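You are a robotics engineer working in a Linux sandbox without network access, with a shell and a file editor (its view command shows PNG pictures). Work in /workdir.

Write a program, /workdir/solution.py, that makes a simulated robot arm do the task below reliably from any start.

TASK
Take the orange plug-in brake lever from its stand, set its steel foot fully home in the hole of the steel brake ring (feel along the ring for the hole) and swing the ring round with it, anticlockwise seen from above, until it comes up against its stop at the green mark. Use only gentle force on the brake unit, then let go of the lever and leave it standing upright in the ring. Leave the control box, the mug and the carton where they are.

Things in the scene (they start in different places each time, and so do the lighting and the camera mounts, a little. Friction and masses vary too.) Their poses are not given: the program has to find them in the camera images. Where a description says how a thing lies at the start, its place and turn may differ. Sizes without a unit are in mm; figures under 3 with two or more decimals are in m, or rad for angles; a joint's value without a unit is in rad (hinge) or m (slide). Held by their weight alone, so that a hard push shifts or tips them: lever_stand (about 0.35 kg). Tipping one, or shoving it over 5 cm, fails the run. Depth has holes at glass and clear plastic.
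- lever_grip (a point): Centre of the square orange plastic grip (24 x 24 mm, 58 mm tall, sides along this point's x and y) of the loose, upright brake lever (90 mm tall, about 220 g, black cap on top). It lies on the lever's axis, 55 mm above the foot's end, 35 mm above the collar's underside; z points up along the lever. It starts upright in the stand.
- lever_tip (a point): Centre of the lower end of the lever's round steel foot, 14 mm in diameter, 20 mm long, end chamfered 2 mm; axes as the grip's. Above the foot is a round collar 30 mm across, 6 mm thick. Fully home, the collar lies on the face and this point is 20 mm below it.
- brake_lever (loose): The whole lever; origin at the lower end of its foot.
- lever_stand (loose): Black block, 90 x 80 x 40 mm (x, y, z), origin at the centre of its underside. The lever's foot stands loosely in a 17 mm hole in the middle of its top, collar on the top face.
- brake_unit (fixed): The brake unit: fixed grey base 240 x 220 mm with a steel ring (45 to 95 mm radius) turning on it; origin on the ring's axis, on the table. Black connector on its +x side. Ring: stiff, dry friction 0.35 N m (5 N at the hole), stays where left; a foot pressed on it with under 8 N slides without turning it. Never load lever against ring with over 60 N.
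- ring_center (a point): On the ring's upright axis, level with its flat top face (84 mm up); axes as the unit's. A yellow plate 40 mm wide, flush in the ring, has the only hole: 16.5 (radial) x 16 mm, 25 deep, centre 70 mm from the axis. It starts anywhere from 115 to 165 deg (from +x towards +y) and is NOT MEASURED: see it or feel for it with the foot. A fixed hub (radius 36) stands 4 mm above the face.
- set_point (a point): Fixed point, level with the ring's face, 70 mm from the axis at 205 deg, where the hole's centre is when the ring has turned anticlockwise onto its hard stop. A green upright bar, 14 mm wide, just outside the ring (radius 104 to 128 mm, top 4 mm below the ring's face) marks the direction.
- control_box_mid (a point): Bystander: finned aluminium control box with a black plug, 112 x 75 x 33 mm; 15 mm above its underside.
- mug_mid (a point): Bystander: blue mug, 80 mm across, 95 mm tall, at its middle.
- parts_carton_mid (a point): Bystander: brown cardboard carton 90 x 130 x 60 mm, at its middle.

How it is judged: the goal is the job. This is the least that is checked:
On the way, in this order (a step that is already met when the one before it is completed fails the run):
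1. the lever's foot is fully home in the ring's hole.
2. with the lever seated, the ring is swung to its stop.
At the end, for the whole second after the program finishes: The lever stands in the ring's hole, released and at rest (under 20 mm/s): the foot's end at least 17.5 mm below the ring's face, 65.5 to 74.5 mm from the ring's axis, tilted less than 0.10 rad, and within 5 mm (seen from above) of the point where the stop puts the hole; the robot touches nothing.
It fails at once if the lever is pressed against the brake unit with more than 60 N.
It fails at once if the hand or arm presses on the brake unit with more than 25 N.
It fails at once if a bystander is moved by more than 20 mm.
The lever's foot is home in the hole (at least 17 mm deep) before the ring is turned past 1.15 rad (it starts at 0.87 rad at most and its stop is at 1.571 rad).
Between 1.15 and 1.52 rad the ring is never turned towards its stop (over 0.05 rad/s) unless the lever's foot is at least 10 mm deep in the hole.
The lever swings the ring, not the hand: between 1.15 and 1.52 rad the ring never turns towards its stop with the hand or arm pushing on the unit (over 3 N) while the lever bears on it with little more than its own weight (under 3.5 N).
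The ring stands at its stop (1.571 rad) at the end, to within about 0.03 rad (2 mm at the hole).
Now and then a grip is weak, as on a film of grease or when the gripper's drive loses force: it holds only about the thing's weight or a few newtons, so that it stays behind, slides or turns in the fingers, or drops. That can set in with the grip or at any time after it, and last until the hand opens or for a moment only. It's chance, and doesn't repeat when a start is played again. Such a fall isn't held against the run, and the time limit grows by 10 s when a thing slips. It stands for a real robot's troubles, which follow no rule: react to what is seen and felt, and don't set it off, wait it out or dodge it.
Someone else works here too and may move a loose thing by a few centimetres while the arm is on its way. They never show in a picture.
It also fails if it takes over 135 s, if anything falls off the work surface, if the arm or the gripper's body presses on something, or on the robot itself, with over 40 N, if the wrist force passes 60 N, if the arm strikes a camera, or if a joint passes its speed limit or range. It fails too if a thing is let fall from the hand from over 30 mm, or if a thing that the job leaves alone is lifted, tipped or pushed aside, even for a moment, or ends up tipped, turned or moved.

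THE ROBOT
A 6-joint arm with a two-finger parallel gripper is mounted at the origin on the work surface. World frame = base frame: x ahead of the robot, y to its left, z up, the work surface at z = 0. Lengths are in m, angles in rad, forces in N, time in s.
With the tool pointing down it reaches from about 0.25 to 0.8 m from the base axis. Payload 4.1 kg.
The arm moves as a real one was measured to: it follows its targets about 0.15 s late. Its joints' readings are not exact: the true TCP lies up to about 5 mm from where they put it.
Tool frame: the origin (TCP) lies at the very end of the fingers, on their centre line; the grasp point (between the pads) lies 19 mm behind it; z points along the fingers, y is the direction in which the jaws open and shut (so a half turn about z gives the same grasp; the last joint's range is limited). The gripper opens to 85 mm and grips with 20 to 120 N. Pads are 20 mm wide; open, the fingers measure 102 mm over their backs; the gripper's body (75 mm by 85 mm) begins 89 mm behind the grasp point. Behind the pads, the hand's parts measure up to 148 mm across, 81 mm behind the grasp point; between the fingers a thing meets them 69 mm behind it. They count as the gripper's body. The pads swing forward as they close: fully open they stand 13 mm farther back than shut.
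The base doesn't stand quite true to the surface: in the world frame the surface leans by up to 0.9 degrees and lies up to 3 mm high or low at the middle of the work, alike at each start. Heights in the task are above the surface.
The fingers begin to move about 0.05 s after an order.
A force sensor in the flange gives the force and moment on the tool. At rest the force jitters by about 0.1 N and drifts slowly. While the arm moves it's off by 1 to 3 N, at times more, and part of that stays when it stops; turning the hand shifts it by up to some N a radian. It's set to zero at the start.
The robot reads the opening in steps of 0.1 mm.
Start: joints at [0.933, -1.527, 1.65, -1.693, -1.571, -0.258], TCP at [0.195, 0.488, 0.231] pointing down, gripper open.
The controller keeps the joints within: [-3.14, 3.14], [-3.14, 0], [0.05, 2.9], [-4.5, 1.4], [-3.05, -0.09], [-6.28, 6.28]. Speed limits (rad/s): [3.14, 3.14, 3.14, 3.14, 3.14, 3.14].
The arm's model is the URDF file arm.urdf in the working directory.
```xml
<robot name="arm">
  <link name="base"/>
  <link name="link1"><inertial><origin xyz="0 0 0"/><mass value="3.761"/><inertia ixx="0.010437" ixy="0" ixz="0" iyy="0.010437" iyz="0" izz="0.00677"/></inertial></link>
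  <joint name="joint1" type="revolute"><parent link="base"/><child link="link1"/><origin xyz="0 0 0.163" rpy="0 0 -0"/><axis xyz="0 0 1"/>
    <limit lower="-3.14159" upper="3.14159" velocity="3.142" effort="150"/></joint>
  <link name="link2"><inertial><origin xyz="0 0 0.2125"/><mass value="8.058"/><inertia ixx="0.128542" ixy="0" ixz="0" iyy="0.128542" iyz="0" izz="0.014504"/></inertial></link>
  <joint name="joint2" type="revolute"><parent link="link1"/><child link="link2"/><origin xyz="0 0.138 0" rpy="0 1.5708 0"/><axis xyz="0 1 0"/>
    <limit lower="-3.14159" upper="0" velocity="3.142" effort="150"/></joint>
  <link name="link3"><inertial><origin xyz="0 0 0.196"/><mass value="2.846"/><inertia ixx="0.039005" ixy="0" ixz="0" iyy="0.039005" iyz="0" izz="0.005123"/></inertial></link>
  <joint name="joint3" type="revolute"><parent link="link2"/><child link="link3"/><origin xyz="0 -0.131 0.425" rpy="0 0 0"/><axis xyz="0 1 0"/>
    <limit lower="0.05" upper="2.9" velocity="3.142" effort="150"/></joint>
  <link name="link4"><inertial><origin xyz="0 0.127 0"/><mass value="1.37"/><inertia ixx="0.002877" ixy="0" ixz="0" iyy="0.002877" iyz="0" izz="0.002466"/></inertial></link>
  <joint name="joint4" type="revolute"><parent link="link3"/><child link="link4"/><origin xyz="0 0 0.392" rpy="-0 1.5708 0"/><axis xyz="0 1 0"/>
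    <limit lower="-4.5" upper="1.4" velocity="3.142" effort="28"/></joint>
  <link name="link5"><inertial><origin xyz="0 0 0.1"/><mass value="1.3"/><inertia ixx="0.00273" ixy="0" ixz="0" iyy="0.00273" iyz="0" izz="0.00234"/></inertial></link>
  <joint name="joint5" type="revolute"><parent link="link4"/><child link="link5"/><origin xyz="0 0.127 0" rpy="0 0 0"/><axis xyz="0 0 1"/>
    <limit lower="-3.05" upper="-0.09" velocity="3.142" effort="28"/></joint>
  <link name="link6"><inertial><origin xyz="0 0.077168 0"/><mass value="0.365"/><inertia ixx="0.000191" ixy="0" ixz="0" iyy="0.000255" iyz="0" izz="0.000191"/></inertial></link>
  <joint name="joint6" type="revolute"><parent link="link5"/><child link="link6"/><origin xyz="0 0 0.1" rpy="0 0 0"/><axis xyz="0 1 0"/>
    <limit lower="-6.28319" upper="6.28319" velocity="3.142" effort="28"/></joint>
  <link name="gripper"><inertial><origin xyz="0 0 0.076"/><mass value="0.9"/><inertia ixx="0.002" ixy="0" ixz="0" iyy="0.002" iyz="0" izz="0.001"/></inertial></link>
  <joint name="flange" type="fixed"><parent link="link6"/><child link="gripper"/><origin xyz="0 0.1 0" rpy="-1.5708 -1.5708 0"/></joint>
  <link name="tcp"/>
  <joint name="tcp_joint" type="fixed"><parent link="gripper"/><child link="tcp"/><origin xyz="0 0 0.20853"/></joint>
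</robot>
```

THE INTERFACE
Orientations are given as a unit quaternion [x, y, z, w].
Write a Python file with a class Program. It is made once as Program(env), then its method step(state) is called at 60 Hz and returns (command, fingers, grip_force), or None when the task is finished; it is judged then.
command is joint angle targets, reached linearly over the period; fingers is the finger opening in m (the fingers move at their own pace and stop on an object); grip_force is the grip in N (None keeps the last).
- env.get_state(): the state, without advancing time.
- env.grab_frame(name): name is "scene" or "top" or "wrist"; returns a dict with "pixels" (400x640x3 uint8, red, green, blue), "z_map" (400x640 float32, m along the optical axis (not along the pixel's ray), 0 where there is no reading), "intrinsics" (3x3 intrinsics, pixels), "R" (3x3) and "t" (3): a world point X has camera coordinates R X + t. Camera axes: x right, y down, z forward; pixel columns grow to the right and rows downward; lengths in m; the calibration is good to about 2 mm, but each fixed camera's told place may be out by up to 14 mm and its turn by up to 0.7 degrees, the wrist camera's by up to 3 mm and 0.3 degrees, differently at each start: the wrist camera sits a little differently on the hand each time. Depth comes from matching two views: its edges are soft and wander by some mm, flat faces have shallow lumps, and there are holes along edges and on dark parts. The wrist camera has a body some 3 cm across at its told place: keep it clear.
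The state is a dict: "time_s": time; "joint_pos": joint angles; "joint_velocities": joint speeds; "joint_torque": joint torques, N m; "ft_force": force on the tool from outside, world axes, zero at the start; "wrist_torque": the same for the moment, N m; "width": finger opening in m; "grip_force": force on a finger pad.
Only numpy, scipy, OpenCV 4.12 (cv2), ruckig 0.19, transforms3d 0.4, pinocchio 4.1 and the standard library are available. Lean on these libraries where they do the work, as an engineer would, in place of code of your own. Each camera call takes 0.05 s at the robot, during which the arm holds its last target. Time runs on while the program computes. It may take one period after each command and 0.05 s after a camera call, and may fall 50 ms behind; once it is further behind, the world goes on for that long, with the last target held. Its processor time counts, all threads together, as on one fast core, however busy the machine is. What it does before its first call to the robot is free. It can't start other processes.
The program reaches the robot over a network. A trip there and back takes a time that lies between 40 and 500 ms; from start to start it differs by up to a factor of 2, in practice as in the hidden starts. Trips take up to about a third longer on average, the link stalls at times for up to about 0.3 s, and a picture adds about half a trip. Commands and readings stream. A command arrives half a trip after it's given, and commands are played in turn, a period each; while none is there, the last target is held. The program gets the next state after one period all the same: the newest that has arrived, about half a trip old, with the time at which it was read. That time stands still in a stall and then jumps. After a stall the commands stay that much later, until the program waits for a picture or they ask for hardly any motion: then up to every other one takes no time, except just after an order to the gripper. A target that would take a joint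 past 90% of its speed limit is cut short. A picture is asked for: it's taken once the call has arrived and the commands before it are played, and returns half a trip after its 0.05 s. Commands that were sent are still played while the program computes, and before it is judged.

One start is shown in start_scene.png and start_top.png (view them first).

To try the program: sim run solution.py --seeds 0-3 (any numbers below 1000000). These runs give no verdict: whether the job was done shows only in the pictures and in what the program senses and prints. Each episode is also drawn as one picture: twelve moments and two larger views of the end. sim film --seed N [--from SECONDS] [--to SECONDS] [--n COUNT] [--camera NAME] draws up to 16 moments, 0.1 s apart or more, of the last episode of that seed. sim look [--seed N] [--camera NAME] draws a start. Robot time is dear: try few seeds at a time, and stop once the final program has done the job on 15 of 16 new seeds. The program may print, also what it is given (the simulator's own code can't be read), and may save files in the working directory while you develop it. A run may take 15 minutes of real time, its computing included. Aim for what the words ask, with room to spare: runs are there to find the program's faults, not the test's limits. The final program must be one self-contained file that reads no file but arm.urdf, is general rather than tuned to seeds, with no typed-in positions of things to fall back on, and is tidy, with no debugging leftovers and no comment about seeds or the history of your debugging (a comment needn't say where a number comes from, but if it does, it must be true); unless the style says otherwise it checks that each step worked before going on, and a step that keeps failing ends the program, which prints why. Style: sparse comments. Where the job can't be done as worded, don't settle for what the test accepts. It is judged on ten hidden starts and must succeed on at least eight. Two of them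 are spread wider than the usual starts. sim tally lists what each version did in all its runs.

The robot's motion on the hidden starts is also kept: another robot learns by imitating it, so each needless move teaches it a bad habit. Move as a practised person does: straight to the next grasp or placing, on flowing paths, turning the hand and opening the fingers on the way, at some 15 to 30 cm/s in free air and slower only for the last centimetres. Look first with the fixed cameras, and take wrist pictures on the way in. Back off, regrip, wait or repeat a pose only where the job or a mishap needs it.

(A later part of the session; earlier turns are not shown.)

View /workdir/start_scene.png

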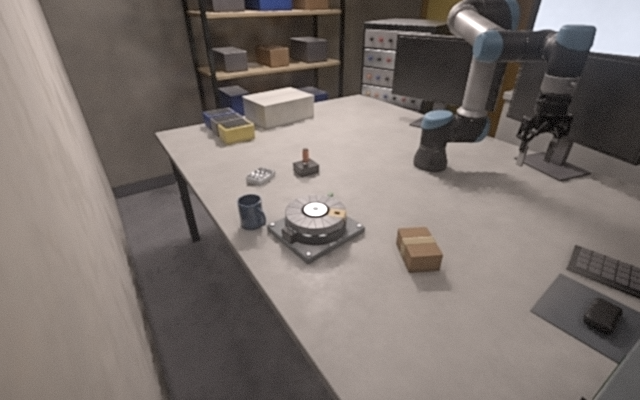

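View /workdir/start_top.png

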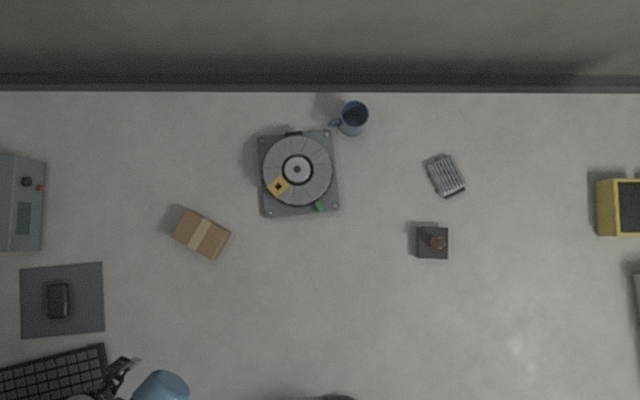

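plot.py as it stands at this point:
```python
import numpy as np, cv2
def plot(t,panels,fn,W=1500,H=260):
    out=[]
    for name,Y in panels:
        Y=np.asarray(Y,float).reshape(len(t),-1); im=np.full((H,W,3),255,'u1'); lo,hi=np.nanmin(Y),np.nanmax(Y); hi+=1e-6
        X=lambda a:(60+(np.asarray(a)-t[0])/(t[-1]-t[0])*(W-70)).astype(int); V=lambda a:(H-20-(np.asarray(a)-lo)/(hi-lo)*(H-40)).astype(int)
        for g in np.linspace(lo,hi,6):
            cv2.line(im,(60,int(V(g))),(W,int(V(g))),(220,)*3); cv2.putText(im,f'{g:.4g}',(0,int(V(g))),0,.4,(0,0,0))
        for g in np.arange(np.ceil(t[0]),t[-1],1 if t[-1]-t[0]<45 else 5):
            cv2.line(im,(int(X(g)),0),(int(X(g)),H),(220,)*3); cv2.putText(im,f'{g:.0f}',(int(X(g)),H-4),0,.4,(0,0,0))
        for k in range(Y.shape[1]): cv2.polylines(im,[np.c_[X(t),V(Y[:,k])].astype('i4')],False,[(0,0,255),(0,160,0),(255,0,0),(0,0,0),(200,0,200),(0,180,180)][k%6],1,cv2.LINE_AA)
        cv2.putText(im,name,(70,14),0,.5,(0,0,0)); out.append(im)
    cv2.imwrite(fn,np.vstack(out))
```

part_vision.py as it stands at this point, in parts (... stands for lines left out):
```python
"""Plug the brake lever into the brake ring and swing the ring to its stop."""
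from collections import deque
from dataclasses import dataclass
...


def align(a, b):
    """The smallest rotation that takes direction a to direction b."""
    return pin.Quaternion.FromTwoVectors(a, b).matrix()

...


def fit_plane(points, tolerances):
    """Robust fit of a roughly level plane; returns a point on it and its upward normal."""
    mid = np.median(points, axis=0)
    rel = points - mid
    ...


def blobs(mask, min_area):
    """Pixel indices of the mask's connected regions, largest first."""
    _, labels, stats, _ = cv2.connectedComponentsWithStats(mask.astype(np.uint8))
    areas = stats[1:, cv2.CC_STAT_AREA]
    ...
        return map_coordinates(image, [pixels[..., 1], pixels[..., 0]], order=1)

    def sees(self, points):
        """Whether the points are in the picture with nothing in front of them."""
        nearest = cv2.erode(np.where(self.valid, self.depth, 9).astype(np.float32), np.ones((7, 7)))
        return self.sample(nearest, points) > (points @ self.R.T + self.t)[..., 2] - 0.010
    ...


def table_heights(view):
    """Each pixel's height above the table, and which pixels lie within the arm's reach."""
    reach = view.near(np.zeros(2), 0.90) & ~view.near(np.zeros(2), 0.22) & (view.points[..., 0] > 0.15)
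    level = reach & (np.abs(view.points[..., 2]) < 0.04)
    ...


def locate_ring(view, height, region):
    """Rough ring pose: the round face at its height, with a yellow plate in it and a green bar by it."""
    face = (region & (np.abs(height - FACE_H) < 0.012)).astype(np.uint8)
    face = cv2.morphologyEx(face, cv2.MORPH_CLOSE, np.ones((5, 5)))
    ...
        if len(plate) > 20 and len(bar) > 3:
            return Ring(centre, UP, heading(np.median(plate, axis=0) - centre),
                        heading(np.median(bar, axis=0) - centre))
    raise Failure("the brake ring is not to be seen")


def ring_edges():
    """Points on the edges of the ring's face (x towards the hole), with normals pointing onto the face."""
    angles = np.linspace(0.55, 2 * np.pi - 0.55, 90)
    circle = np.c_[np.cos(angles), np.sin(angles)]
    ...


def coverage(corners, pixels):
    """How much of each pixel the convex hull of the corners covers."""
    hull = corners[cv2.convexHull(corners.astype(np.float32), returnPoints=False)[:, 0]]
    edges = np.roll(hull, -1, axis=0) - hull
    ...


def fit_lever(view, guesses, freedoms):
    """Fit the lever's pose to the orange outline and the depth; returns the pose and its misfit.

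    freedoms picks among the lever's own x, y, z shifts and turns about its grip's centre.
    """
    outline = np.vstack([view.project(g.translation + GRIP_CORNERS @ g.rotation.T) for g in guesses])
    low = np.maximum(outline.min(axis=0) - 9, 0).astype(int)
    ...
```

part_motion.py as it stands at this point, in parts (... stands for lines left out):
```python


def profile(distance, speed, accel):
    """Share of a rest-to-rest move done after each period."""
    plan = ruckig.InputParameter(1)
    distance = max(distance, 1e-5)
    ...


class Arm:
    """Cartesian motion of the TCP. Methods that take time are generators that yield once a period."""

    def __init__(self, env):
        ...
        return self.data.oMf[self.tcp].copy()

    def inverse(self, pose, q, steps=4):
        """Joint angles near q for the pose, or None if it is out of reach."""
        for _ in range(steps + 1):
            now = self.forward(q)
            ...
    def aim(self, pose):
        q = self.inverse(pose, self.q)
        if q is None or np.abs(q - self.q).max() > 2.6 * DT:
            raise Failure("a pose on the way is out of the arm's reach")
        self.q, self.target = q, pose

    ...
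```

```bash
cd /workdir; cat > solution.py <<'E'
"""Plug the brake lever into the brake ring and swing the ring to its stop."""
from collections import deque
from dataclasses import dataclass
from itertools import product

import cv2
import numpy as np
import pinocchio as pin
import ruckig
from scipy.ndimage import gaussian_filter1d, map_coordinates
from scipy.optimize import least_squares

DT = 1 / 60
X, Y, UP = np.eye(3)

# The lever; heights are measured from the end of its foot.
FOOT, COLLAR_TOP, GRIP_MID, GRIP_TOP, CAP_TOP = 0.020, 0.026, 0.055, 0.084, 0.090
FOOT_R, COLLAR_R, GRIP_HALF, CAP_R = 0.007, 0.015, 0.012, 0.011
STAND_H = 0.040

# The brake unit.
FACE_H, RING_IN, RING_OUT, HOLE_R = 0.084, 0.045, 0.095, 0.070
HOLE_HALF, PLATE_HALF = (0.00825, 0.008), 0.020

# The hand.
PAD_BACK = 0.019
HAND_DEPTH = 0.205  # Anything nearer to the wrist camera is the hand or what it holds.
WIDE, NARROW = 0.085, 0.046
LIGHT_GRIP, FIRM_GRIP = 20.0, 50.0  # The light grip lets the lever slide before it can press hard.
SENSOR_ARM = 0.27  # Moment at the wrist per newton of side load on the foot.

TRAVEL, APPROACH = 0.30, 0.18
HOVER = 0.055


class Failure(Exception):
    """A step that can't be completed; ends the program."""


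class Mishap(Exception):
    """The lever is out of the hand or safely supported, and has to be taken afresh."""


def unit(v):
    return v / np.linalg.norm(v)


def wrap(angle):
    return (angle + np.pi) % (2 * np.pi) - np.pi


def heading(v):
    return np.arctan2(v[1], v[0])


def turn(axis, angle):
    return pin.exp3(axis * angle)


def align(a, b):
    """The smallest rotation that takes direction a to direction b."""
    return pin.Quaternion.FromTwoVectors(a, b).matrix()


def facing_down(yaw):
    return turn(UP, yaw) @ np.diag([1.0, -1.0, -1.0])


def shifted(pose, shift):
    return pin.SE3(pose.rotation, pose.translation + shift)


def at_height(pose, z):
    return shifted(pose, (z - pose.translation[2]) * UP)


# ---------------------------------------------------------------- seeing

def fit_plane(points, tolerances):
    """Robust fit of a roughly level plane; returns a point on it and its upward normal."""
    mid = np.median(points, axis=0)
    rel = points - mid
    basis = np.c_[rel[:, :2], np.ones(len(rel))]
    coef = np.zeros(3)
    for tolerance in tolerances:
        near = np.abs(basis @ coef - rel[:, 2]) < tolerance
        coef = np.linalg.lstsq(basis[near], rel[near, 2], rcond=None)[0]
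    return mid + coef[2] * UP, unit(np.array([-coef[0], -coef[1], 1.0]))


def blobs(mask, min_area):
    """Pixel indices of the mask's connected regions, largest first."""
    _, labels, stats, _ = cv2.connectedComponentsWithStats(mask.astype(np.uint8))
    areas = stats[1:, cv2.CC_STAT_AREA]
    return [np.nonzero(labels == i + 1) for i in np.argsort(-areas) if areas[i] >= min_area]


class View:
    """One white-balanced colour and depth picture, with a world point for each pixel."""

    def __init__(self, frame, camera_shift):
        self.K, self.R = frame["intrinsics"], frame["R"]
        self.eye = -self.R.T @ frame["t"] + camera_shift
        self.depth = frame["z_map"]
        self.valid = self.depth > HAND_DEPTH
        rows, cols = np.indices(self.depth.shape, dtype=np.float32)
        rays = np.dstack([cols, rows, np.ones_like(rows)]) * self.depth[..., None]
        self.points = cv2.transform(rays, np.c_[self.R.T @ np.linalg.inv(self.K), self.eye])
        rgb = cv2.GaussianBlur(frame["pixels"].astype(np.float32), (0, 0), 0.6)
        bright = rgb[::8, ::8].reshape(-1, 3)
        bright = bright[bright[:, 1] >= np.median(bright[:, 1])]
        self.rgb = rgb * np.median(bright[:, 1:2] / (bright + 1e-3), axis=0)
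        r, g, b = cv2.split(self.rgb)
        total = r + g + b + 30
        self.orange = r - 2 * g + b
        self.is_orange = (r - g > 0.035 * total) & (self.orange > 0.022 * total)
        self.is_yellow = (g - b > 0.075 * total) & (r > g)
        self.is_green = g - np.maximum(r, b) > 0.04 * total

    def project(self, points):
        image = (points - self.eye) @ (self.K @ self.R).T
        return image[..., :2] / image[..., 2:]

    def sample(self, image, points):
        pixels = self.project(points)
        return map_coordinates(image, [pixels[..., 1], pixels[..., 0]], order=1)

    def sees(self, points):
        """Whether the points are in the picture with nothing in front of them."""
        nearest = cv2.erode(np.where(self.depth > 0, self.depth, 9).astype(np.float32), np.ones((7, 7)))
        return self.sample(nearest, points) > (points - self.eye) @ self.R[2] - 0.010

    def near(self, centre, radius):
        rel = self.points[..., :2] - centre[:2].astype(np.float32)
        return self.valid & (cv2.magnitude(rel[..., 0], rel[..., 1]) < radius)

    def above(self, origin, normal):
        return (self.points - origin.astype(np.float32)) @ normal.astype(np.float32)


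@dataclass
class Ring:
    centre: np.ndarray
    normal: np.ndarray
    hole: float  # Headings from the centre.
    stop: float

    def radial(self, angle):
        return align(UP, self.normal) @ np.array([np.cos(angle), np.sin(angle), 0.0])

    def tangent(self, angle):
        return self.radial(angle + np.pi / 2)

    def mouth(self):
        return self.centre + HOLE_R * self.radial(self.hole)

    def depth_of(self, point):
        return (self.centre - point) @ self.normal

    def holds(self, lever):
        off_centre = np.linalg.norm((lever.translation - self.mouth())[:2])
        return self.depth_of(lever.translation) > 0.004 and off_centre < 0.007


def table_heights(view):
    """Each pixel's height above the table, and which pixels lie within the arm's reach."""
    reach = view.near(np.zeros(2), 0.90) & ~view.near(np.zeros(2), 0.22) & (view.points[..., 0] > 0.1)
    level = reach & (np.abs(view.points[..., 2]) < 0.04)
    return view.above(*fit_plane(view.points[level][::20], (0.02, 0.01, 0.005, 0.005))), reach


def locate_ring(view, height, region):
    """Rough ring pose: the round face at its height, with a yellow plate in it and a green bar by it."""
    level = region & (np.abs(height - FACE_H) < 0.012)
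    face = cv2.morphologyEx(level.astype(np.uint8), cv2.MORPH_CLOSE, np.ones((5, 5)))
    for blob in blobs(cv2.morphologyEx(face, cv2.MORPH_OPEN, np.ones((7, 7))), 500):
        centre = np.r_[np.median(view.points[blob][view.valid[blob]], axis=0)[:2], FACE_H]
        plate = view.points[level & view.is_yellow & view.near(centre, 0.11)]
        bar = view.points[view.is_green & view.near(centre, 0.15) & ~view.near(centre, 0.085)]
        if len(plate) > 20 and len(bar) > 3:
            return Ring(centre, UP, heading(np.median(plate, axis=0) - centre),
                        heading(np.median(bar, axis=0) - centre))
    raise Failure("the brake ring is not to be seen")


def locate_lever(view, height, region):
    """Rough place of the lever's cap: something orange and tall on a block as high as the stand."""
    for blob in blobs(view.is_orange & region, 6):
        spot = np.median(view.points[blob], axis=0)
        lever = view.near(spot, 0.025)
        around = view.near(spot, 0.035) & ~lever
        if not (lever.any() and around.any()):
            continue
        tallest = height[lever].max()
        if abs(np.median(height[around]) - STAND_H) < 0.012 and tallest > STAND_H + 0.03:
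            cap = view.points[lever & (height > tallest - 0.015)].mean(axis=0)
            return np.r_[cap[:2], STAND_H - FOOT + CAP_TOP]
    raise Failure("the lever is not to be seen in its stand")


def orange_spots(view, near, min_area):
    """Point sets of the low orange patches around a place, the most strongly coloured first."""
    mask = view.is_orange & view.near(near, 0.35) & (view.points[..., 2] < 0.19)
    strength = view.orange / (view.rgb[..., 0] + 10)
    patches = sorted(blobs(mask, min_area), key=lambda blob: -np.percentile(strength[blob], 80))
    return [view.points[blob].astype(float) for blob in patches]


def ring_edges():
    """Points on the edges of the ring's face (x towards the hole), with normals pointing onto the face."""
    angles = np.linspace(0.55, 2 * np.pi - 0.55, 90)
    circle = np.c_[np.cos(angles), np.sin(angles)]
    points, normals = [RING_IN * circle, RING_OUT * circle], [circle, -circle]
    along, across = np.linspace(0.050, 0.088, 20), np.linspace(-0.005, 0.005, 12)
    for side in (-1, 1):
        points += [np.c_[along, np.full(20, side * PLATE_HALF)],
                   np.c_[HOLE_R + across, np.full(12, side * HOLE_HALF[1])],
                   np.c_[np.full(12, HOLE_R + side * HOLE_HALF[0]), across]]
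        normals += [np.tile([0, -side], (20, 1)), np.tile([0, side], (12, 1)), np.tile([side, 0], (12, 1))]
    return np.vstack(points), np.vstack(normals)


def measure_ring(view, rough):
    """Fit the ring's face, edges, plate and green bar in a wrist picture; None if too little shows."""
    around = view.near(rough.centre, 0.14) & (np.abs(view.points[..., 2] - rough.centre[2]) < 0.018)
    if around.sum() < 3000:
        return None
    origin, normal = fit_plane(view.points[around][::5], (0.003, 0.0015, 0.001))
    above = view.above(origin, normal)
    hub = blobs(around & (np.abs(above - 0.005) < 0.0025), 500)
    plate = view.points[around & view.is_yellow & (np.abs(above) < 0.002)]
    if not hub or len(plate) < 60:
        return None
    middle, _ = cv2.minEnclosingCircle(view.points[hub[0]][:, :2] * 1000)
    centre = np.r_[np.array(middle) / 1000, origin[2]]
    centre -= ((centre - origin) @ normal) * UP
    ring = Ring(centre, normal, heading(plate.mean(axis=0) - centre), rough.stop)

    points, normals = ring_edges()
    red, green, blue = cv2.split(view.rgb)
    plate_side = np.isclose(np.abs(points[:, 1]), PLATE_HALF)
    spin = (points[:, 0] * normals[:, 1] - points[:, 1] * normals[:, 0]) / HOLE_R
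    for span in (0.008, 0.004, 0.002):
        axes = np.array([ring.radial(ring.hole), ring.tangent(ring.hole)])
        offsets = np.arange(-span, span + 1e-6, 0.0001)
        probes = ring.centre + (points[:, None] + offsets[:, None] * normals[:, None]) @ axes
        values = np.where(plate_side[:, None], view.sample(green - blue, probes), view.sample(red, probes))
        slope = gaussian_filter1d(values, 4, axis=1, order=1, mode="nearest")
        good = view.sees(ring.centre + points @ axes) & (slope.max(axis=1) > 0.3)
        if (good & plate_side).sum() < 4 or good.sum() < 40:
            return None
        basis, found = np.c_[normals, spin][good], offsets[slope.argmax(axis=1)][good] * 1000
        shift = least_squares(lambda x: basis @ x - found, np.zeros(3), loss="soft_l1", f_scale=0.3).x / 1000
        ring.centre = ring.centre + shift[:2] @ axes
        ring.hole += shift[2] / HOLE_R

    bar = view.points[view.is_green & view.near(ring.centre, 0.135) & (np.abs(above + 0.004) < 0.003)] - ring.centre
    if len(bar) > 100:
        stop = heading(bar.mean(axis=0))
        if np.ptp(np.percentile(bar @ ring.tangent(stop), [2, 98])) > 0.011:
            ring.stop = stop
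    return ring


GRIP_CORNERS = np.array(list(product((-GRIP_HALF, GRIP_HALF), (-GRIP_HALF, GRIP_HALF), (COLLAR_TOP, GRIP_TOP))))
GRIP_FACES = [(GRIP_CORNERS @ normal > offset - 1e-6, normal, offset) for normal, offset in (
    (X, GRIP_HALF), (-X, GRIP_HALF), (Y, GRIP_HALF), (-Y, GRIP_HALF), (UP, GRIP_TOP), (-UP, -COLLAR_TOP))]
CIRCLE = np.array([turn(UP, angle) @ X for angle in np.arange(16) * np.pi / 8])
CAP_RIM = np.vstack([CAP_R * CIRCLE + z * UP for z in (GRIP_TOP, CAP_TOP)])
COLLAR_RIM = np.vstack([COLLAR_R * CIRCLE + z * UP for z in (FOOT, COLLAR_TOP)])


def lever_distance(pose, points):
    """Signed distance from world points to the lever's surface."""
    x, y, z = ((points - pose.translation) @ pose.rotation).T
    radius, square = np.hypot(x, y), np.maximum(np.abs(x), np.abs(y))
    parts = ((radius - FOOT_R, 0, GRIP_MID), (radius - COLLAR_R, FOOT, COLLAR_TOP),
             (square - GRIP_HALF, COLLAR_TOP, GRIP_TOP), (radius - CAP_R, GRIP_MID, CAP_TOP))
    return np.min([np.maximum(side, np.maximum(low - z, z - high)) for side, low, high in parts], axis=0)


def nudged(lever, shift, spin):
    """The lever shifted and turned about its grip's centre, in its own axes."""
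    rotation = lever.rotation @ pin.exp3(spin)
    return pin.SE3(rotation, lever.act(GRIP_MID * UP + shift) - GRIP_MID * rotation[:, 2])


def coverage(corners, pixels):
    """How much of each pixel the convex hull of the corners covers."""
    hull = corners[cv2.convexHull(corners.astype(np.float32), returnPoints=False)[:, 0]]
    edges = np.roll(hull, -1, axis=0) - hull
    normals = edges[:, ::-1] * [1, -1] / (np.linalg.norm(edges, axis=1, keepdims=True) + 1e-9)
    outside = (normals @ pixels.T - (normals * hull).sum(axis=1)[:, None]).max(axis=0)
    return np.clip(0.5 - outside, 0, 1)


def fit_lever(view, guesses, freedoms):
    """Fit the lever's pose to the orange outline and the depth; returns the pose and its misfit.

    freedoms picks among the shifts along (0-2) and turns about (3-5) the lever's own axes.
    """
    outline = np.vstack([view.project(g.translation + GRIP_CORNERS @ g.rotation.T) for g in guesses])
    low = np.maximum(outline.min(axis=0) - 9, 0).astype(int)
    high = np.maximum(outline.max(axis=0) + 10, 0).astype(int)
    window = np.s_[low[1]:high[1], low[0]:high[0]]
    is_orange = view.is_orange[window]
    if is_orange.sum() < 15:
        return guesses[0], np.inf
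    rows, cols = np.indices(is_orange.shape)
    half = (rows + cols) % 2 == 0
    pixels = np.c_[cols.ravel(), rows.ravel()] + low
    seen = np.clip(view.orange[window][half] / np.percentile(view.orange[window][is_orange], 80), 0, 2)
    depth = view.depth[window]
    smooth = cv2.morphologyEx(depth, cv2.MORPH_GRADIENT, np.ones((3, 3))) < 0.008
    cloud = view.points[window][half & smooth & (depth > 0)].astype(float)

    def outline_error(pose):
        eye = pose.actInv(view.eye)
        corners, rim = (view.project(pose.translation + shape @ pose.rotation.T)
                        for shape in (GRIP_CORNERS, CAP_RIM if eye[2] > GRIP_MID else COLLAR_RIM))
        free = 1 - coverage(rim, pixels) * (not COLLAR_TOP < eye[2] < GRIP_TOP)
        faces = [coverage(corners[face], pixels) * free for face, normal, offset in GRIP_FACES if eye @ normal > offset]
        model = np.array([cv2.GaussianBlur(face.reshape(half.shape), (0, 0), 1.8)[half] for face in faces])
        # Each face is lit differently, so each gets its own brightness.
        shade = np.linalg.solve(model @ model.T + 2 * np.eye(len(model)), model @ seen + 2)
        return np.clip(shade, 0.4, 2) @ model - seen

    def moved(x):
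        step = np.zeros(6)
        step[freedoms] = x - 1
        return nudged(pose, step[:3] / 1000, step[3:] / 30)

    def errors(x):
        trial = moved(x)
        return np.r_[outline_error(trial), lever_distance(trial, own) * 300]

    pose = min(guesses, key=lambda guess: np.square(outline_error(guess)).sum())
    for band in (0.005, 0.002):
        own = cloud[np.abs(lever_distance(pose, cloud)) < band]
        pose = moved(least_squares(errors, np.ones(len(freedoms)), diff_step=0.02, loss="soft_l1", f_scale=0.3,
                                   x_scale=1.0, max_nfev=10, ftol=1e-3).x)
    misfit = np.square(outline_error(pose)).sum() / np.square(seen).sum()
    return pose, misfit if len(own) > 30 else np.inf


def standing_lever(view, patch, up):
    """Fit an upright lever to an orange patch."""
    points = view.points[view.near(np.median(patch, axis=0), 0.03)].astype(float)
    if len(points) < 100:
        return None, np.inf
    cap = points[points[:, 2] > np.sort(points[:, 2])[-60] - 0.003]
    tip = np.median(cap, axis=0) - CAP_TOP * up
    if tip[2] < -0.015:
        return None, np.inf
    guesses = [pin.SE3(align(UP, up) @ turn(UP, yaw), tip) for yaw in np.arange(8) * np.pi / 16]
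    return fit_lever(view, guesses, [0, 1, 2, 5])


def fallen_lever(view, patch):
    """Fit a lying or leaning lever to an orange patch."""
    patch = patch[np.linalg.norm(patch - np.median(patch, axis=0), axis=1) < 0.036]
    if len(patch) < 60:
        return None, np.inf
    middle = np.median(patch, axis=0)
    axis = np.linalg.svd(patch - patch.mean(axis=0), full_matrices=False)[2][0]
    top = unit(UP - axis * axis[2])
    rough = pin.SE3(np.c_[top, np.cross(axis, top), axis], middle - GRIP_HALF * top - GRIP_MID * axis)
    guesses = [nudged(rough, np.zeros(3), roll * UP) for roll in np.arange(-2, 2) * np.pi / 8]
    pose, misfit = fit_lever(view, guesses, list(range(6)))
    # The grip looks the same both ways round; the foot and collar show in the depth.
    cloud = view.points[view.near(middle, 0.07)]
    both = (pose, nudged(pose, np.zeros(3), np.pi * X))
    pose = max(both, key=lambda option: (np.abs(lever_distance(option, cloud)) < 0.002).sum())
    return fit_lever(view, [pose], list(range(6))) if misfit < 0.6 else (pose, misfit)


def free_lever(view, near, up):
    """Pose of the lever outside the hand in a wrist picture, or None."""
    for patch in orange_spots(view, near, 12)[:4]:
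        pose, misfit = standing_lever(view, patch, up)
        if misfit > 0.25:
            pose, misfit = min((pose, misfit), fallen_lever(view, patch), key=lambda fit: fit[1])
        if misfit < 0.4:
            return pose
    return None


def held_lever(view, expected):
    """Pose of the lever between the pads, where it can slide and pivot, or None."""
    square, misfit = fit_lever(view, [expected], [0, 1, 2])
    pivoted, pivoted_misfit = fit_lever(view, [square], [0, 1, 2, 4])
    if misfit < 0.3 and pivoted.rotation[:, 2] @ square.rotation[:, 2] > np.cos(0.04):
        return square
    if pivoted_misfit > 0.2:
        guesses = [nudged(nudged(expected, slide * UP, tilt * Y), side * X, np.zeros(3)) for slide, tilt, side in
                   product(np.arange(-0.04, 0.011, 0.01), np.arange(-0.8, 0.81, 0.2), (-0.008, 0, 0.008))]
        wide, _ = fit_lever(view, guesses, [0, 1, 2, 4])
        pivoted, pivoted_misfit = min((pivoted, pivoted_misfit), fit_lever(view, [wide], [0, 1, 2, 4]),
                                      key=lambda fit: fit[1])
    return pivoted if pivoted_misfit < 0.45 else None


# ---------------------------------------------------------------- moving

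def profile(distance, speed, accel=0.8):
    """Share of a rest-to-rest move done after each period."""
    distance = max(distance, 1e-5)
    plan, path = ruckig.InputParameter(1), ruckig.Trajectory(1)
    plan.target_position = [distance]
    plan.max_velocity, plan.max_acceleration, plan.max_jerk = [speed], [accel], [6 * accel]
    ruckig.Ruckig(1).calculate(plan, path)
    times = np.arange(np.ceil(path.duration / DT) + 1) * DT
    return np.array([path.at_time(min(t, path.duration))[0][0] for t in times]) / distance


class Path:
    """Blended legs (pose, speed, overlap); each starts `overlap` seconds before the last one ends."""

    def __init__(self, start, legs):
        self.start, self.parts, self.ticks = start, [], 0
        for pose, speed, overlap in legs:
            shift, spin = pose.translation - start.translation, pin.log3(pose.rotation @ start.rotation.T)
            share = profile(max(np.linalg.norm(shift), 0.2 * np.linalg.norm(spin)), speed)
            begin = max(self.ticks - round(overlap / DT), self.ticks - len(share) + 1, 0)
            self.parts.append((begin + np.arange(len(share)), share, shift, spin))
            start, self.ticks = pose, begin + len(share) - 1

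    def at(self, tick):
        position, rotation = self.start.translation, self.start.rotation
        for ticks, share, shift, spin in self.parts:
            done = np.interp(tick, ticks, share)
            position, rotation = position + done * shift, pin.exp3(done * spin) @ rotation
        return pin.SE3(rotation, position)


class Feed:
    """One-way progress that eases up to a limit, which may keep moving."""

    def __init__(self, position, accel):
        self.position, self.speed, self.accel = position, 0.0, accel

    def advance(self, limit, speed):
        self.speed = max(0.0, min(speed, self.speed + self.accel * DT, 5 * (limit - self.position)))
        self.position += self.speed * DT
        return self.position


class Arm:
    """Cartesian motion of the TCP. Methods that take time are generators that yield once a period."""

    def __init__(self, env):
        self.env = env
        self.model = pin.buildModelFromUrdf("arm.urdf")
        self.data = self.model.createData()
        self.tcp = self.model.getFrameId("tcp")
        self.wrenches = deque(maxlen=30)
        self.sense(env.get_state())
        self.q = np.array(self.state["joint_pos"], float)
        self.target = self.forward(self.q)
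        self.opening, self.grip_force = WIDE, LIGHT_GRIP
        self.camera_shift = np.zeros(3)

    def forward(self, q):
        pin.framesForwardKinematics(self.model, self.data, q)
        return self.data.oMf[self.tcp].copy()

    def inverse(self, pose, q):
        """Joint angles near q for the pose, or None if it is out of reach."""
        for _ in range(8):
            now = self.forward(q)
            error = np.r_[pose.translation - now.translation, pin.log3(pose.rotation @ now.rotation.T)]
            if np.abs(error).max() < 2e-6:
                inside = (q > self.model.lowerPositionLimit + 0.1) & (q < self.model.upperPositionLimit - 0.1)
                return q if inside.all() else None
            jacobian = pin.computeFrameJacobian(self.model, self.data, q, self.tcp, pin.LOCAL_WORLD_ALIGNED)
            q = q + np.linalg.lstsq(jacobian, error, rcond=None)[0]
        return None

    def can_follow(self, legs):
        """Whether the legs can be run from here with room to spare in reach and joint speed."""
        path, q = Path(self.target, legs), self.q
        for tick in range(5, path.ticks + 5, 5):
            last, q = q, self.inverse(path.at(tick), q)
            if q is None or q[2] < 0.45 or np.abs(q - last).max() > 2.3 * 5 * DT:
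                return False
        return True

    def sense(self, state):
        self.state = state
        self.pose = self.forward(np.asarray(state["joint_pos"], float))
        self.wrenches.append(np.r_[state["ft_force"], state["wrist_torque"]])

    def load(self, count=4):
        """Force on the foot. Its side parts come from the moments, which drift far less."""
        wrench = np.mean(list(self.wrenches)[-count:], axis=0)
        return np.array([-wrench[4] / SENSOR_ARM, wrench[3] / SENSOR_ARM, wrench[2]])

    def look(self, camera):
        """Returns the picture and the hand's pose when it was taken."""
        frame = self.env.grab_frame(camera)
        self.sense(self.env.get_state())
        return View(frame, self.pose.rotation @ self.camera_shift * (camera == "wrist"))

    def aim(self, pose):
        q = self.inverse(pose, self.q)
        if q is None or np.abs(q - self.q).max() > 2.7 * DT:
            raise Failure("a pose on the way is out of the arm's reach")
        self.q, self.target = q, pose

    def move(self, *legs, abort=lambda: False):
        """Follow the legs; brakes and returns False if abort() comes true."""
        path, tick, rate = Path(self.target, legs), 0.0, 1.0
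        while tick < path.ticks and rate > 0:
            tick += rate
            self.aim(path.at(tick))
            yield
            if rate < 1 or abort():
                rate -= 1 / 20
        return rate == 1

    def wait(self, seconds, until=lambda: False):
        for _ in range(round(seconds / DT)):
            if until():
                return True
            yield
        return until()

    def is_empty(self):
        return self.state["width"] < 0.016

    def holds_well(self):
        return 0.019 < self.state["width"] < 0.027 and self.state["grip_force"] > 0.5 * LIGHT_GRIP


# ---------------------------------------------------------------- the job

def grasp_pose(lean=0.0, height=GRIP_MID, offset=0.0):
    """The hand in the lever's frame; it leans towards the lever's x, the camera on the foot's side."""
    rotation = turn(Y, lean) @ facing_down(0.0)
    return pin.SE3(rotation, np.array([offset, 0.0, height]) + PAD_BACK * rotation[:, 2])


def hand_clearance(hand, points):
    """Least distance from the points to the half-open hand."""
    local = (points - hand.translation) @ hand.rotation
    boxes = (((0, 0, -0.025), (0.011, NARROW / 2 + 0.009, 0.025)),
             ((0, 0, -0.075), (0.020, 0.066, 0.035)),
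             ((0, 0, -0.160), (0.040, 0.045, 0.060)),
             ((0.067, 0, -0.189), (0.020, 0.020, 0.020)))
    return min((np.abs(local - centre) - half).max(axis=1).min() for centre, half in boxes)


def yield_to(load, deadband):
    """How far to give way to a load in one period; slow enough to be stable with the link's delay."""
    return np.sign(load) * np.maximum(np.abs(load) - deadband, 0) * 0.00015 * DT


class Program:
    def __init__(self, env):
        self.arm = Arm(env)
        self.ring = None
        self.grasp = None  # The hand in the lever's frame.
        self.spot = None  # Where to look for the lever's top.
        self.view = None
        self.script = self.job()

    def step(self, state):
        self.arm.sense(state)
        try:
            next(self.script)
        except StopIteration:
            return None
        except Failure as failure:
            print(f"Stopped: {failure}")
            return None
        return self.arm.q, self.arm.opening, self.arm.grip_force

    def job(self):
        view = self.arm.look("top")
        height, reach = table_heights(view)
        self.ring = locate_ring(view, height, reach)
        self.spot = rough = locate_lever(view, height, reach)
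        lever = yield from self.find_lever()
        # A small difference is the top camera's error, which the ring's place shares.
        error = (lever.translation - rough) * [1, 1, 0]
        if np.linalg.norm(error) < 0.032:
            self.ring.centre += 0.7 * error

        for _ in range(6):
            try:
                yield from self.pick_up(lever)
                if not self.ring.holds(lever):
                    yield from self.carry()
                yield from self.plug_in()
                yield from self.swing()
            except Mishap as mishap:
                print(f"Taking the lever afresh: {mishap}")
            yield from self.let_go()
            lever = yield from self.find_lever()
            if self.is_done(lever):
                print("Done: the lever stands in the ring, and the ring is at its stop.")
                return
        raise Failure("the job is still not done after six grasps")

    def inward(self):
        """The yaw at which the jaws close along the ring and the camera looks over it."""
        return self.ring.hole + np.pi

    def lever_pose(self):
        return self.arm.pose * self.grasp.inverse()

    def find_lever(self):
        """Go above the lever's expected place and measure it there; widen the search if it is gone."""
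        arm, leads = self.arm, None
        for _ in range(5):
            hover = pin.SE3(facing_down(self.inward()), np.r_[self.spot[:2], max(self.spot[2], 0.11) + 0.05])
            clear = arm.target
            if arm.target.translation[2] < hover.translation[2] - 0.02:
                back = (hover.translation[2] - clear.translation[2]) / clear.rotation[2, 2]
                clear = shifted(clear, back * clear.rotation[:, 2])
            yield from arm.move((clear, APPROACH, 0), (hover, TRAVEL, 0.25))
            self.view = arm.look("wrist")
            lever = free_lever(self.view, self.spot, self.ring.normal)
            if lever is not None:
                self.spot = lever.act(GRIP_MID * UP) + (CAP_TOP - GRIP_MID) * UP
                if np.linalg.norm((self.spot - hover.translation)[:2]) < 0.10:
                    return lever
                continue
            if leads is None:
                leads = [np.median(patch, axis=0) + 0.05 * UP for camera in ("top", "scene")
                         for patch in orange_spots(arm.look(camera), self.spot, 10)[:2]]
            if not leads:
                break
            self.spot = leads.pop(0)
        raise Failure("the lever can't be found")

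    def pick_up(self, lever):
        arm = self.arm
        sides = [nudged(lever, np.zeros(3), quarter * np.pi / 2 * UP) for quarter in range(4)]
        if lever.rotation[2, 2] > 0.97:
            self.grasp = grasp_pose()
            hand = max(sides, key=lambda side: side.rotation[:, 0] @ arm.target.rotation[:, 0]) * self.grasp
            over = shifted(arm.target, (hand.translation - arm.target.translation) * [1, 1, 0])
            legs = [(over, APPROACH, 0), (hand, APPROACH, 0.5)]
        else:
            self.grasp, legs = self.plan_fallen_grasp(max(sides, key=lambda side: side.rotation[2, 0]))
            arm.opening = NARROW
        yield from arm.move(*legs)

        for _ in range(3):
            arm.opening, arm.grip_force = 0.0, LIGHT_GRIP
            yield from arm.wait(1.8, lambda: arm.holds_well() or arm.is_empty())
            if arm.holds_well():
                return
            if not 0.019 < arm.state["width"] < 0.036:
                break
            arm.opening = NARROW
            yield from arm.wait(1.5, lambda: arm.state["width"] > NARROW - 0.008)
        raise Mishap("the fingers did not close firmly on the grip")

    def plan_fallen_grasp(self, lever):
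        """A slanting grasp from which the hand can stand the lever up; the lever's x points upwards."""
        points = self.view.points[self.view.near(lever.act(GRIP_MID * UP), 0.25)][::3].astype(float)
        points = points[lever_distance(lever, points) > 0.005]
        slope = np.arccos(lever.rotation[2, 2])
        leans = sorted(np.radians([15, 25, 35, 45, 55, 62]), key=lambda lean: abs(lean - slope / 2))
        for lean, offset, height in product(leans, (0.006, 0.010, 0.013), (GRIP_MID, 0.063, 0.070, 0.050)):
            grasp = grasp_pose(lean, height, offset)
            hand = lever * grasp
            if hand.rotation[2, 2] > -0.5 or hand_clearance(hand, points) < 0.0015:
                continue
            ready = shifted(hand, -0.12 * hand.rotation[:, 2])
            legs = [(ready, APPROACH, 0), (hand, 0.12, 0.3)]
            if self.arm.can_follow(legs):
                return grasp, legs
        raise Failure("the fallen lever lies where the hand can't take it")

    def carry(self):
        """Lift the lever clear and bring it upright over the hole."""
        arm, ring = self.arm, self.ring
        tip = ring.mouth() + HOVER * UP + 0.005 * ring.radial(ring.hole)
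        slanted = self.grasp.rotation[2, 2] > -0.99
        for away in np.radians([0, 30, -30, 60, -60, 90, -90, 120, -120]):
            hover = pin.SE3(turn(UP, self.inward() + away), tip) * self.grasp
            lifted = at_height(arm.target, max(hover.translation[2], arm.target.translation[2] + 0.07))
            if slanted:
                halfway = (lifted.translation + hover.translation) / 2
                level = pin.SE3(facing_down(heading(lifted.rotation[:, 0])), halfway)
                legs = [(lifted, APPROACH, 0), (level, APPROACH, 0.3), (hover, APPROACH, 0.4)]
            else:
                legs = [(lifted, APPROACH, 0), (hover, TRAVEL, 0.4)]
            if not slanted or arm.can_follow(legs):
                break
        else:
            raise Failure("the lever can't be brought over the hole in this grasp")
        yield from arm.move(*legs, abort=self.has_lost_lever)
        self.check_held()

    def has_lost_lever(self):
        if not self.arm.is_empty():
            self.spot = np.r_[self.arm.pose.translation[:2], 0.14]
        return self.arm.is_empty()

    def check_held(self):
        if self.has_lost_lever():
            raise Mishap("it slipped out of the fingers")

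    def measure_in_hand(self):
        """Measure the held lever and the ring in one picture, so that the camera's error cancels."""
        arm = self.arm
        for _ in range(3):
            view = arm.look("wrist")
            self.check_held()
            lever, ring = held_lever(view, self.lever_pose()), measure_ring(view, self.ring)
            if lever is not None and ring is not None:
                # The jaws centre the lever, so any offset along them is the camera's.
                error = arm.pose.actInv(lever.act(GRIP_MID * UP))[1] * Y
                arm.camera_shift -= error
                ring.centre -= arm.pose.rotation @ error
                lever = shifted(lever, -arm.pose.rotation @ error)
                self.ring, self.grasp = ring, lever.inverse() * arm.pose
                return lever
            if self.ring.depth_of(self.lever_pose().translation) > -0.01:
                raise Mishap("its place in the ring is unclear")
            aside = 0.02 * UP + 0.02 * self.ring.radial(self.ring.hole)
            yield from arm.move((shifted(arm.target, aside), APPROACH, 0))
        raise Failure("the lever in the hand or the ring's hole can't be made out")

    def plug_in(self):
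        arm = self.arm
        for attempt in range(4):
            lever = yield from self.measure_in_hand()
            ring = self.ring
            if ring.holds(lever):
                if attempt:
                    raise Mishap("it moved in the fingers on the way into the hole")
                entry = shifted(arm.target, ring.depth_of(lever.translation) * ring.normal)
            else:
                upright = align(lever.rotation[:, 2], ring.normal) @ lever.rotation
                entry = pin.SE3(upright, ring.mouth()) * self.grasp
                if ring.depth_of(lever.translation) > -0.015:
                    yield from arm.move((shifted(arm.target, 0.02 * UP), APPROACH, 0))
            depth, rest = yield from self.push_in(entry)
            if attempt and depth < 0.003:
                entry = yield from self.feel_for_hole(shifted(entry, -depth * ring.normal), rest)
                if entry is not None:
                    depth, rest = yield from self.push_in(entry, rest)
            if abs(depth - FOOT) < 0.002:
                nominal = grasp_pose()
                if (np.linalg.norm(self.grasp.translation - nominal.translation) > 0.008
                        or self.grasp.rotation[2, 2] > -0.99):
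                    raise Mishap("it is seated, but not held squarely enough to swing")
                return
            print(f"The foot stopped {depth * 1000:.1f} mm deep; looking again.")
            back = 0.035 if depth < 0.003 else 0.0
            yield from arm.move((shifted(arm.pose, back * UP), APPROACH, 0))
        raise Failure("the foot won't go into the hole")

    def push_in(self, entry, rest=None):
        """Lower the foot through the entry pose until it bears; returns its depth and the unloaded reading.

        The readings come late, so where contact may come the target leads the measured hand only slightly.
        """
        arm, axis = self.arm, self.ring.normal

        def depth_of(hand):
            return (entry.translation - hand.translation) @ axis

        feed = Feed(depth_of(arm.target), 0.6)
        lining_up = Path(shifted(arm.target, feed.position * axis), [(entry, APPROACH, 0)])
        starts_free, give = feed.position < -0.005, np.zeros(3)
        rest = arm.load() if rest is None else rest
        for tick in range(900):
            self.check_held()
            depth = depth_of(arm.pose)
            if starts_free and depth < -0.0015:
                rest = arm.load(15)
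            load = arm.load() - rest
            at_bottom = depth > FOOT - 0.002
            if load[2] > (4.0 if at_bottom else 10.0) or depth > FOOT + 0.003:
                break
            if tick < lining_up.ticks:
                limit = -0.004 if starts_free else feed.position
            elif at_bottom:
                limit = max(FOOT + 0.0008, depth + 0.0012)
            elif depth > 0.0008 and load[2] < 1.8:
                limit = FOOT + 0.0008
            else:
                limit = min(max(depth, 0.0) + 0.0022, FOOT + 0.0008)
            give[:2] += yield_to(load[:2], 1.0) * (depth > 0)
            position = feed.advance(limit, APPROACH if feed.position < 0 else 0.035)
            arm.aim(shifted(lining_up.at(tick + 1), give - position * axis))
            yield
        yield from arm.move((shifted(arm.target, (feed.position - depth) * axis), 0.02, 0))
        return depth, rest

    def feel_for_hole(self, touching, rest):
        """Slide the foot lightly along the ring until it loses its support; returns the entry pose there."""
        arm, ring = self.arm, self.ring
        along, across = ring.tangent(ring.hole), ring.radial(ring.hole)
        yield from arm.wait(0.8)
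        pressed = shifted(arm.target, (arm.load(10)[2] - rest[2] - 4.5) / 12000 * ring.normal)
        yield from arm.move((pressed, 0.02, 0))
        yield from arm.wait(0.8)
        trail = []

        def has_dropped():
            trail.append(arm.pose.translation)
            return arm.load()[2] - rest[2] < 1.0

        for offset, side in ((0, 1), (0, -1), (0.004, -1), (0.004, 1), (-0.004, 1), (-0.004, -1)):
            end = shifted(pressed, offset * across + side * 0.010 * along)
            start = len(trail)
            if not (yield from arm.move((end, 0.008, 0), abort=has_dropped)):
                found = trail[-1] + 0.0015 * unit(trail[-1] - trail[max(start - 1, len(trail) - 20, 0)] + 1e-9)
                return shifted(touching, (found - touching.translation) * [1, 1, 0])
        return None

    def swing(self):
        """Lead the seated lever round the ring's axis until the stop is felt."""
        arm, ring = self.arm, self.ring
        lever = arm.target * self.grasp.inverse()
        twist = wrap(self.inward() - heading(lever.rotation[:, 0]))
        if abs(twist) > 0.2:
            square = pin.SE3(turn(ring.normal, twist) @ lever.rotation, lever.translation)
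            yield from arm.move((square * self.grasp, APPROACH, 0))
        seated, first = arm.target, heading(lever.translation - ring.centre)
        arm.grip_force = FIRM_GRIP

        def swung(distance, outward=0.0, lift=0.0):
            rotation = turn(ring.normal, distance / HOLE_R)
            offset = seated.translation - ring.centre + outward * ring.radial(first) + lift * ring.normal
            return pin.SE3(rotation @ seated.rotation, ring.centre + rotation @ offset)

        goal = wrap(ring.stop - first) * HOLE_R
        feed, give, drag = Feed(0.0, 0.15), np.zeros(2), deque(maxlen=30)
        for _ in range(900):
            angle = heading(self.lever_pose().translation - ring.centre)
            done = wrap(angle - first) * HOLE_R
            ring.hole = angle
            self.spot = ring.mouth() + (CAP_TOP - FOOT) * UP
            load = arm.load() - self.unloaded
            resistance = -load @ ring.tangent(angle)
            if 0.004 < done < goal - 0.003:
                drag.append(resistance)
            if done > goal - 0.004 and resistance > (np.median(drag) if drag else 7.0) + 3.5:
                break
            if not arm.holds_well():
                raise Mishap("the grip gave way during the swing")
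            if np.linalg.norm(load) > 25 or done > goal + 0.008:
                yield from arm.move((arm.pose, 0.02, 0))
                raise Mishap("the stop was not felt where it should be")
            give += yield_to(np.array([load @ ring.radial(angle), max(load[2], 0.0)]), np.array([1.5, 5.0]))
            arm.aim(swung(feed.advance(max(goal + 0.001, done + 0.0022), 0.06), *give))
            yield
        yield from arm.move((swung(done - 0.001, *give), 0.02, 0))

    def let_go(self):
        arm = self.arm
        arm.opening = WIDE
        if not (yield from arm.wait(2.5, lambda: arm.state["width"] > 0.034)):
            raise Failure("the fingers won't open")

    def is_done(self, lever):
        ring = measure_ring(self.view, self.ring)
        if ring is None:
            return False
        self.ring = ring
        return (ring.holds(lever) and ring.depth_of(lever.translation) > FOOT - 0.0015
                and abs(wrap(ring.stop - ring.hole)) < 0.02)
E
python - <<'E'
s=open('/workdir/solution.py').read()
s=s.replace('''        self.view = None
''','''        self.view = None
        self.unloaded = np.zeros(3)  # The force reading with the lever hanging free.
''')
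s=s.replace("depth, rest = yield from self.push_in(entry)","depth = yield from self.push_in(entry)")
s=s.replace("depth, rest = yield from self.push_in(entry, rest)","depth = yield from self.push_in(entry)")
s=s.replace("-depth * ring.normal), rest)","-depth * ring.normal))")
s=s.replace("def push_in(self, entry, rest=None)","def push_in(self, entry)").replace("returns its depth and the unloaded reading.","returns its depth.")
s=s.replace("        rest = arm.load() if rest is None else rest\n","").replace("rest = arm.load(15)","self.unloaded = arm.load(15)").replace("arm.load() - rest","arm.load() - self.unloaded").replace("return depth, rest","return depth")
s=s.replace("touching, rest)","touching)").replace("rest[2]","self.unloaded[2]")
s=s.replace('''        yield from arm.move(*legs)

''','''        yield from arm.move(*legs)
        self.unloaded = arm.load(15)

''')
s=s.replace('''        """Returns the picture and the hand's pose when it was taken."""
''','')
open('/workdir/solution.py','w').write(s)
E
cat > devtail.py <<'E'

import pickle as _pk, time as _tm, os as _os
_Base=Program
np.set_printoptions(precision=4,suppress=True,linewidth=150)
class Program(_Base):
    def __init__(s,env):
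        s.fr=[]; s.log=[]; s.ev=[]; s.phase=''
        class E:
            get_state=staticmethod(env.get_state)
            def grab_frame(_,c):
                F=env.grab_frame(c); F['cam']=c; F['st']=env.get_state(); F['phase']=s.phase; s.fr.append(F); return F
        _Base.__init__(s,E())
        for n in ('find_lever','pick_up','carry','measure_in_hand','push_in','feel_for_hole','swing','let_go'):
            setattr(s,n,s.wrapgen(n,getattr(s,n)))
    def say(s,*a):
        t=f"{s.arm.state['time_s']:.1f} "+' '.join(map(str,a)); print(t); s.ev.append(t)
    def wrapgen(s,n,f):
        def g(*a):
            s.phase=n; s.t0=len(s.log); sp=None if s.spot is None else s.spot.copy(); r=yield from f(*a)
            L=s.log[s.t0:]
            if n=='find_lever': s.say(n,r.translation,'axis',r.rotation[:,2],'off',(r.translation-sp)[:2]*1000)
            if n=='measure_in_hand': s.say(n,'grasp',s.grasp.translation*1000,'tilt %.1f'%np.degrees(pin.log3(s.grasp.rotation@facing_down(0))[1]),'cam',s.arm.camera_shift[1].round(4),'ring',s.ring.centre,'swing %.0f'%np.degrees(wrap(s.ring.stop-s.ring.hole)))
            if n in('push_in','swing') and L: s.say(n,r and round(r*1000,2),'peak',np.abs([l['load'] for l in L[20:] or L]).max(0).round(1), 'past stop %.1f'%(wrap(s.ring.hole-s.ring.stop)*70))
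            if n=='feel_for_hole': s.say(n,r is not None)
            return r
        return g
    def is_done(s,lever):
        r=_Base.is_done(s,lever); g=s.ring
        s.say('check',r,'depth %.1f'%(g.depth_of(lever.translation)*1000),'r %.1f'%(np.linalg.norm((lever.translation-g.centre)[:2])*1000),'ang %.4f'%wrap(g.hole-g.stop)); return r
    def inject(s,out): return out
    def step(s,st):
        try: out=_Base.step(s,st)
        except Exception:
            import traceback; print(traceback.format_exc()); out=None
        a=s.arm
        if out is None:
            fn=f'data/run_{_tm.time():.3f}.pkl'; _pk.dump((s.fr,s.log,s.ev),open(fn,'wb')); print(fn); return None
        s.log.append(dict(st=st,cmd=a.target.translation.copy(),pos=a.pose.translation.copy(),load=a.load()-s.unloaded,phase=s.phase))
        return s.inject(out)
E
cat > an8.py <<'E'
import numpy as np, pickle, glob, sys
from plot import plot
fn=sys.argv[1]; fr,log,ev=pickle.load(open(fn,'rb')); t0=float(sys.argv[2]) if len(sys.argv)>2 else 0; t1=float(sys.argv[3]) if len(sys.argv)>3 else 999
log=[l for l in log if t0<=l['st']['time_s']<=t1]
t=np.array([l['st']['time_s'] for l in log]); g=lambda n:np.array([l['st'][n] for l in log]); h=lambda n:np.array([l[n] for l in log])
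sp=np.r_[0,np.linalg.norm(np.diff(h('cmd'),axis=0),axis=1)*60]
plot(t,[('load',h('load')),('z',np.c_[h('cmd')[:,2],h('pos')[:,2]]*1000),('speed',sp),('qd',g('joint_velocities')),('w,gf',np.c_[g('width')*1000,g('grip_force')])],'p.png')
E
cat solution.py devtail.py > dev.py; sim run dev.py --seeds 0-3
```

```text
seed 0: ran (28.05 s, 1.4 s of it while the program computed)
  peaks (forces smoothed over 0.04 s; joint_speed as a share of its limit): {'wrist_N': 19.85, 'joint_speed': 0.31}
  printed:
    4.3 find_lever [ 0.5373 -0.2695  0.0179] axis [0. 0. 1.] off [-7.9275 -7.9783]
    9.2 measure_in_hand grasp [-3.4615  0.     35.9729] tilt -0.0 cam -0.0032 ring [0.5872 0.02   0.0834] swing 61
    11.0 push_in 0.27 peak [ 7.1  0.3 19.8] past stop -74.1
    The foot stopped 0.3 mm deep; looking again.
    12.2 measure_in_hand grasp [-0.0526  0.     38.2795] tilt -0.0 cam -0.0007 ring [0.5852 0.0185 0.0834] swing 59
    16.0 push_in 22.0 peak [2.  0.2 8.2] past stop -72.6
    21.5 swing None peak [ 6.4 14.7  7.6] past stop 3.9
    Stopped: the lever can't be found
    data/run_1799220679.871.pkl
seed 1: ran (45.7 s, 2.58 s of it while the program computed)
  peaks (forces smoothed over 0.04 s; joint_speed as a share of its limit): {'wrist_N': 18.25, 'joint_speed': 0.23}
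  printed:
    4.2 find_lever [ 0.617  -0.2267  0.0175] axis [0. 0. 1.] off [  5.7951 -24.5229]
    9.4 measure_in_hand grasp [-0.9851 -0.     35.974 ] tilt -0.0 cam -0.0019 ring [0.602  0.2003 0.0838] swing 43
    11.3 push_in 0.22 peak [ 5.  1. 19.] past stop -52.9
    The foot stopped 0.2 mm deep; looking again.
    12.3 measure_in_hand grasp [-0.0246 -0.     38.6958] tilt -0.0 cam 0.0021 ring [0.6022 0.1964 0.0838] swing 42
    16.4 push_in 22.34 peak [1.7 0.2 8.6] past stop -51.4
    The foot stopped 22.3 mm deep; looking again.
    Taking the lever afresh: its place in the ring is unclear
    19.0 find_lever [0.5321 0.1953 0.0641] axis [ 0.0052 -0.0004  1.    ] off [-0.4622 -0.4262]
    19.0 check False depth 19.9 r 70.0 ang -0.7317
    Taking the lever afresh: its place in the ring is unclear
    25.8 find_lever [0.5321 0.1951 0.0641] axis [0.0049 0.     1.    ] off [-0.2006 -0.166 ]
    25.8 check False depth 20.0 r 70.0 ang -0.7334
    Taking the lever afresh: its place in the ring is unclear
    30.3 find_lever [0.5321 0.1944 0.0642] axis [ 0.0057 -0.0003  1.    ] off [-0.3364 -0.717 ]
    30.3 check False depth 19.9 r 70.1 ang -0.7299
    Taking the lever afresh: its place in the ring is unclear
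    37.0 find_lever [0.5322 0.1946 0.0642] axis [ 0.0054 -0.0003  1.    ] off [-0.0851  0.0878]
    37.0 check False depth 19.9 r 69.9 ang -0.7320
    Taking the lever afresh: its place in the ring is unclear
    Stopped: the lever can't be found
    data/run_1799220706.924.pkl
seed 2: ran (21.75 s, 0.53 s of it while the program computed)
  peaks (forces smoothed over 0.04 s; joint_speed as a share of its limit): {'wrist_N': 13.29, 'joint_speed': 0.33}
  printed:
    3.6 find_lever [ 0.468  -0.1075  0.0171] axis [0. 0. 1.] off [-14.833  -10.3873]
    8.3 measure_in_hand grasp [-1.5886  0.     35.8455] tilt -0.0 cam -0.0031 ring [0.6452 0.1027 0.0822] swing 74
    11.4 push_in 19.34 peak [ 5.1  5.6 13.6] past stop -90.4
    18.0 swing None peak [ 7.7 13.2  5.2] past stop 5.0
    20.2 find_lever [0.5715 0.0901 0.0621] axis [0.0058 0.0007 1.    ] off [-5.3493  2.1485]
    20.2 check True depth 19.6 r 70.4 ang 0.0011
    Done: the lever stands in the ring, and the ring is at its stop.
    data/run_1799220673.827.pkl
seed 3: ran (44.41 s, 1.88 s of it while the program computed)
  peaks (forces smoothed over 0.04 s; joint_speed as a share of its limit): {'wrist_N': 17.24, 'joint_speed': 0.26}
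  printed:
    4.3 find_lever [ 0.5289 -0.2608  0.0189] axis [0. 0. 1.] off [-2.2502  2.0567]
    9.6 measure_in_hand grasp [-1.6234 -0.     35.965 ] tilt -0.0 cam -0.0037 ring [0.5903 0.1659 0.0853] swing 47
    11.4 push_in 0.7 peak [ 3.9  0.8 16.4] past stop -57.4
    The foot stopped 0.7 mm deep; looking again.
    12.6 measure_in_hand grasp [ 0.0059  0.     40.0114] tilt -0.0 cam 0.0003 ring [0.589  0.1624 0.0852] swing 47
    16.9 push_in 23.01 peak [0.  0.1 1.2] past stop -57.2
    The foot stopped 23.0 mm deep; looking again.
    Taking the lever afresh: its place in the ring is unclear
    19.7 find_lever [0.5215 0.183  0.0657] axis [ 0.0044 -0.0021  1.    ] off [-0.5004 -0.3672]
    19.7 check False depth 19.9 r 70.6 ang -0.7852
    Taking the lever afresh: its place in the ring is unclear
    24.2 find_lever [0.5214 0.1825 0.0657] axis [ 0.0046 -0.003   1.    ] off [-0.4351 -0.3353]
    24.2 check False depth 20.0 r 70.7 ang -0.7882
    Taking the lever afresh: its place in the ring is unclear
    28.8 find_lever [0.5214 0.1826 0.0655] axis [ 0.0049 -0.0023  1.    ] off [-0.2634  0.0442]
    28.8 check False depth 20.1 r 70.7 ang -0.7869
    Taking the lever afresh: its place in the ring is unclear
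    33.3 find_lever [0.5214 0.1823 0.0657] axis [ 0.0042 -0.0025  1.    ] off [-0.2782 -0.2681]
    33.3 check False depth 19.9 r 70.6 ang -0.7868
    Taking the lever afresh: its place in the ring is unclear
    38.0 find_lever [0.5215 0.1826 0.0656] axis [ 0.0044 -0.0024  1.    ] off [-0.1723  0.1994]
    38.0 check False depth 20.0 r 70.6 ang -0.7874
    Taking the lever afresh: its place in the ring is unclear
    42.6 find_lever [0.5215 0.1824 0.0656] axis [ 0.0046 -0.0023  1.    ] off [-0.2973 -0.1855]
    42.6 check False depth 20.0 r 70.6 ang -0.7875
    Stopped: the job is still not done after six grasps
    data/run_1799220702.690.pkl
seed 0 drawn, picture: /workdir/pics/film_15_0.png
seed 1 drawn, picture: /workdir/pics/film_15_1.png
seed 2 drawn, picture: /workdir/pics/film_15_2.png
seed 3 drawn, picture: /workdir/pics/film_15_3.png
4 run
```

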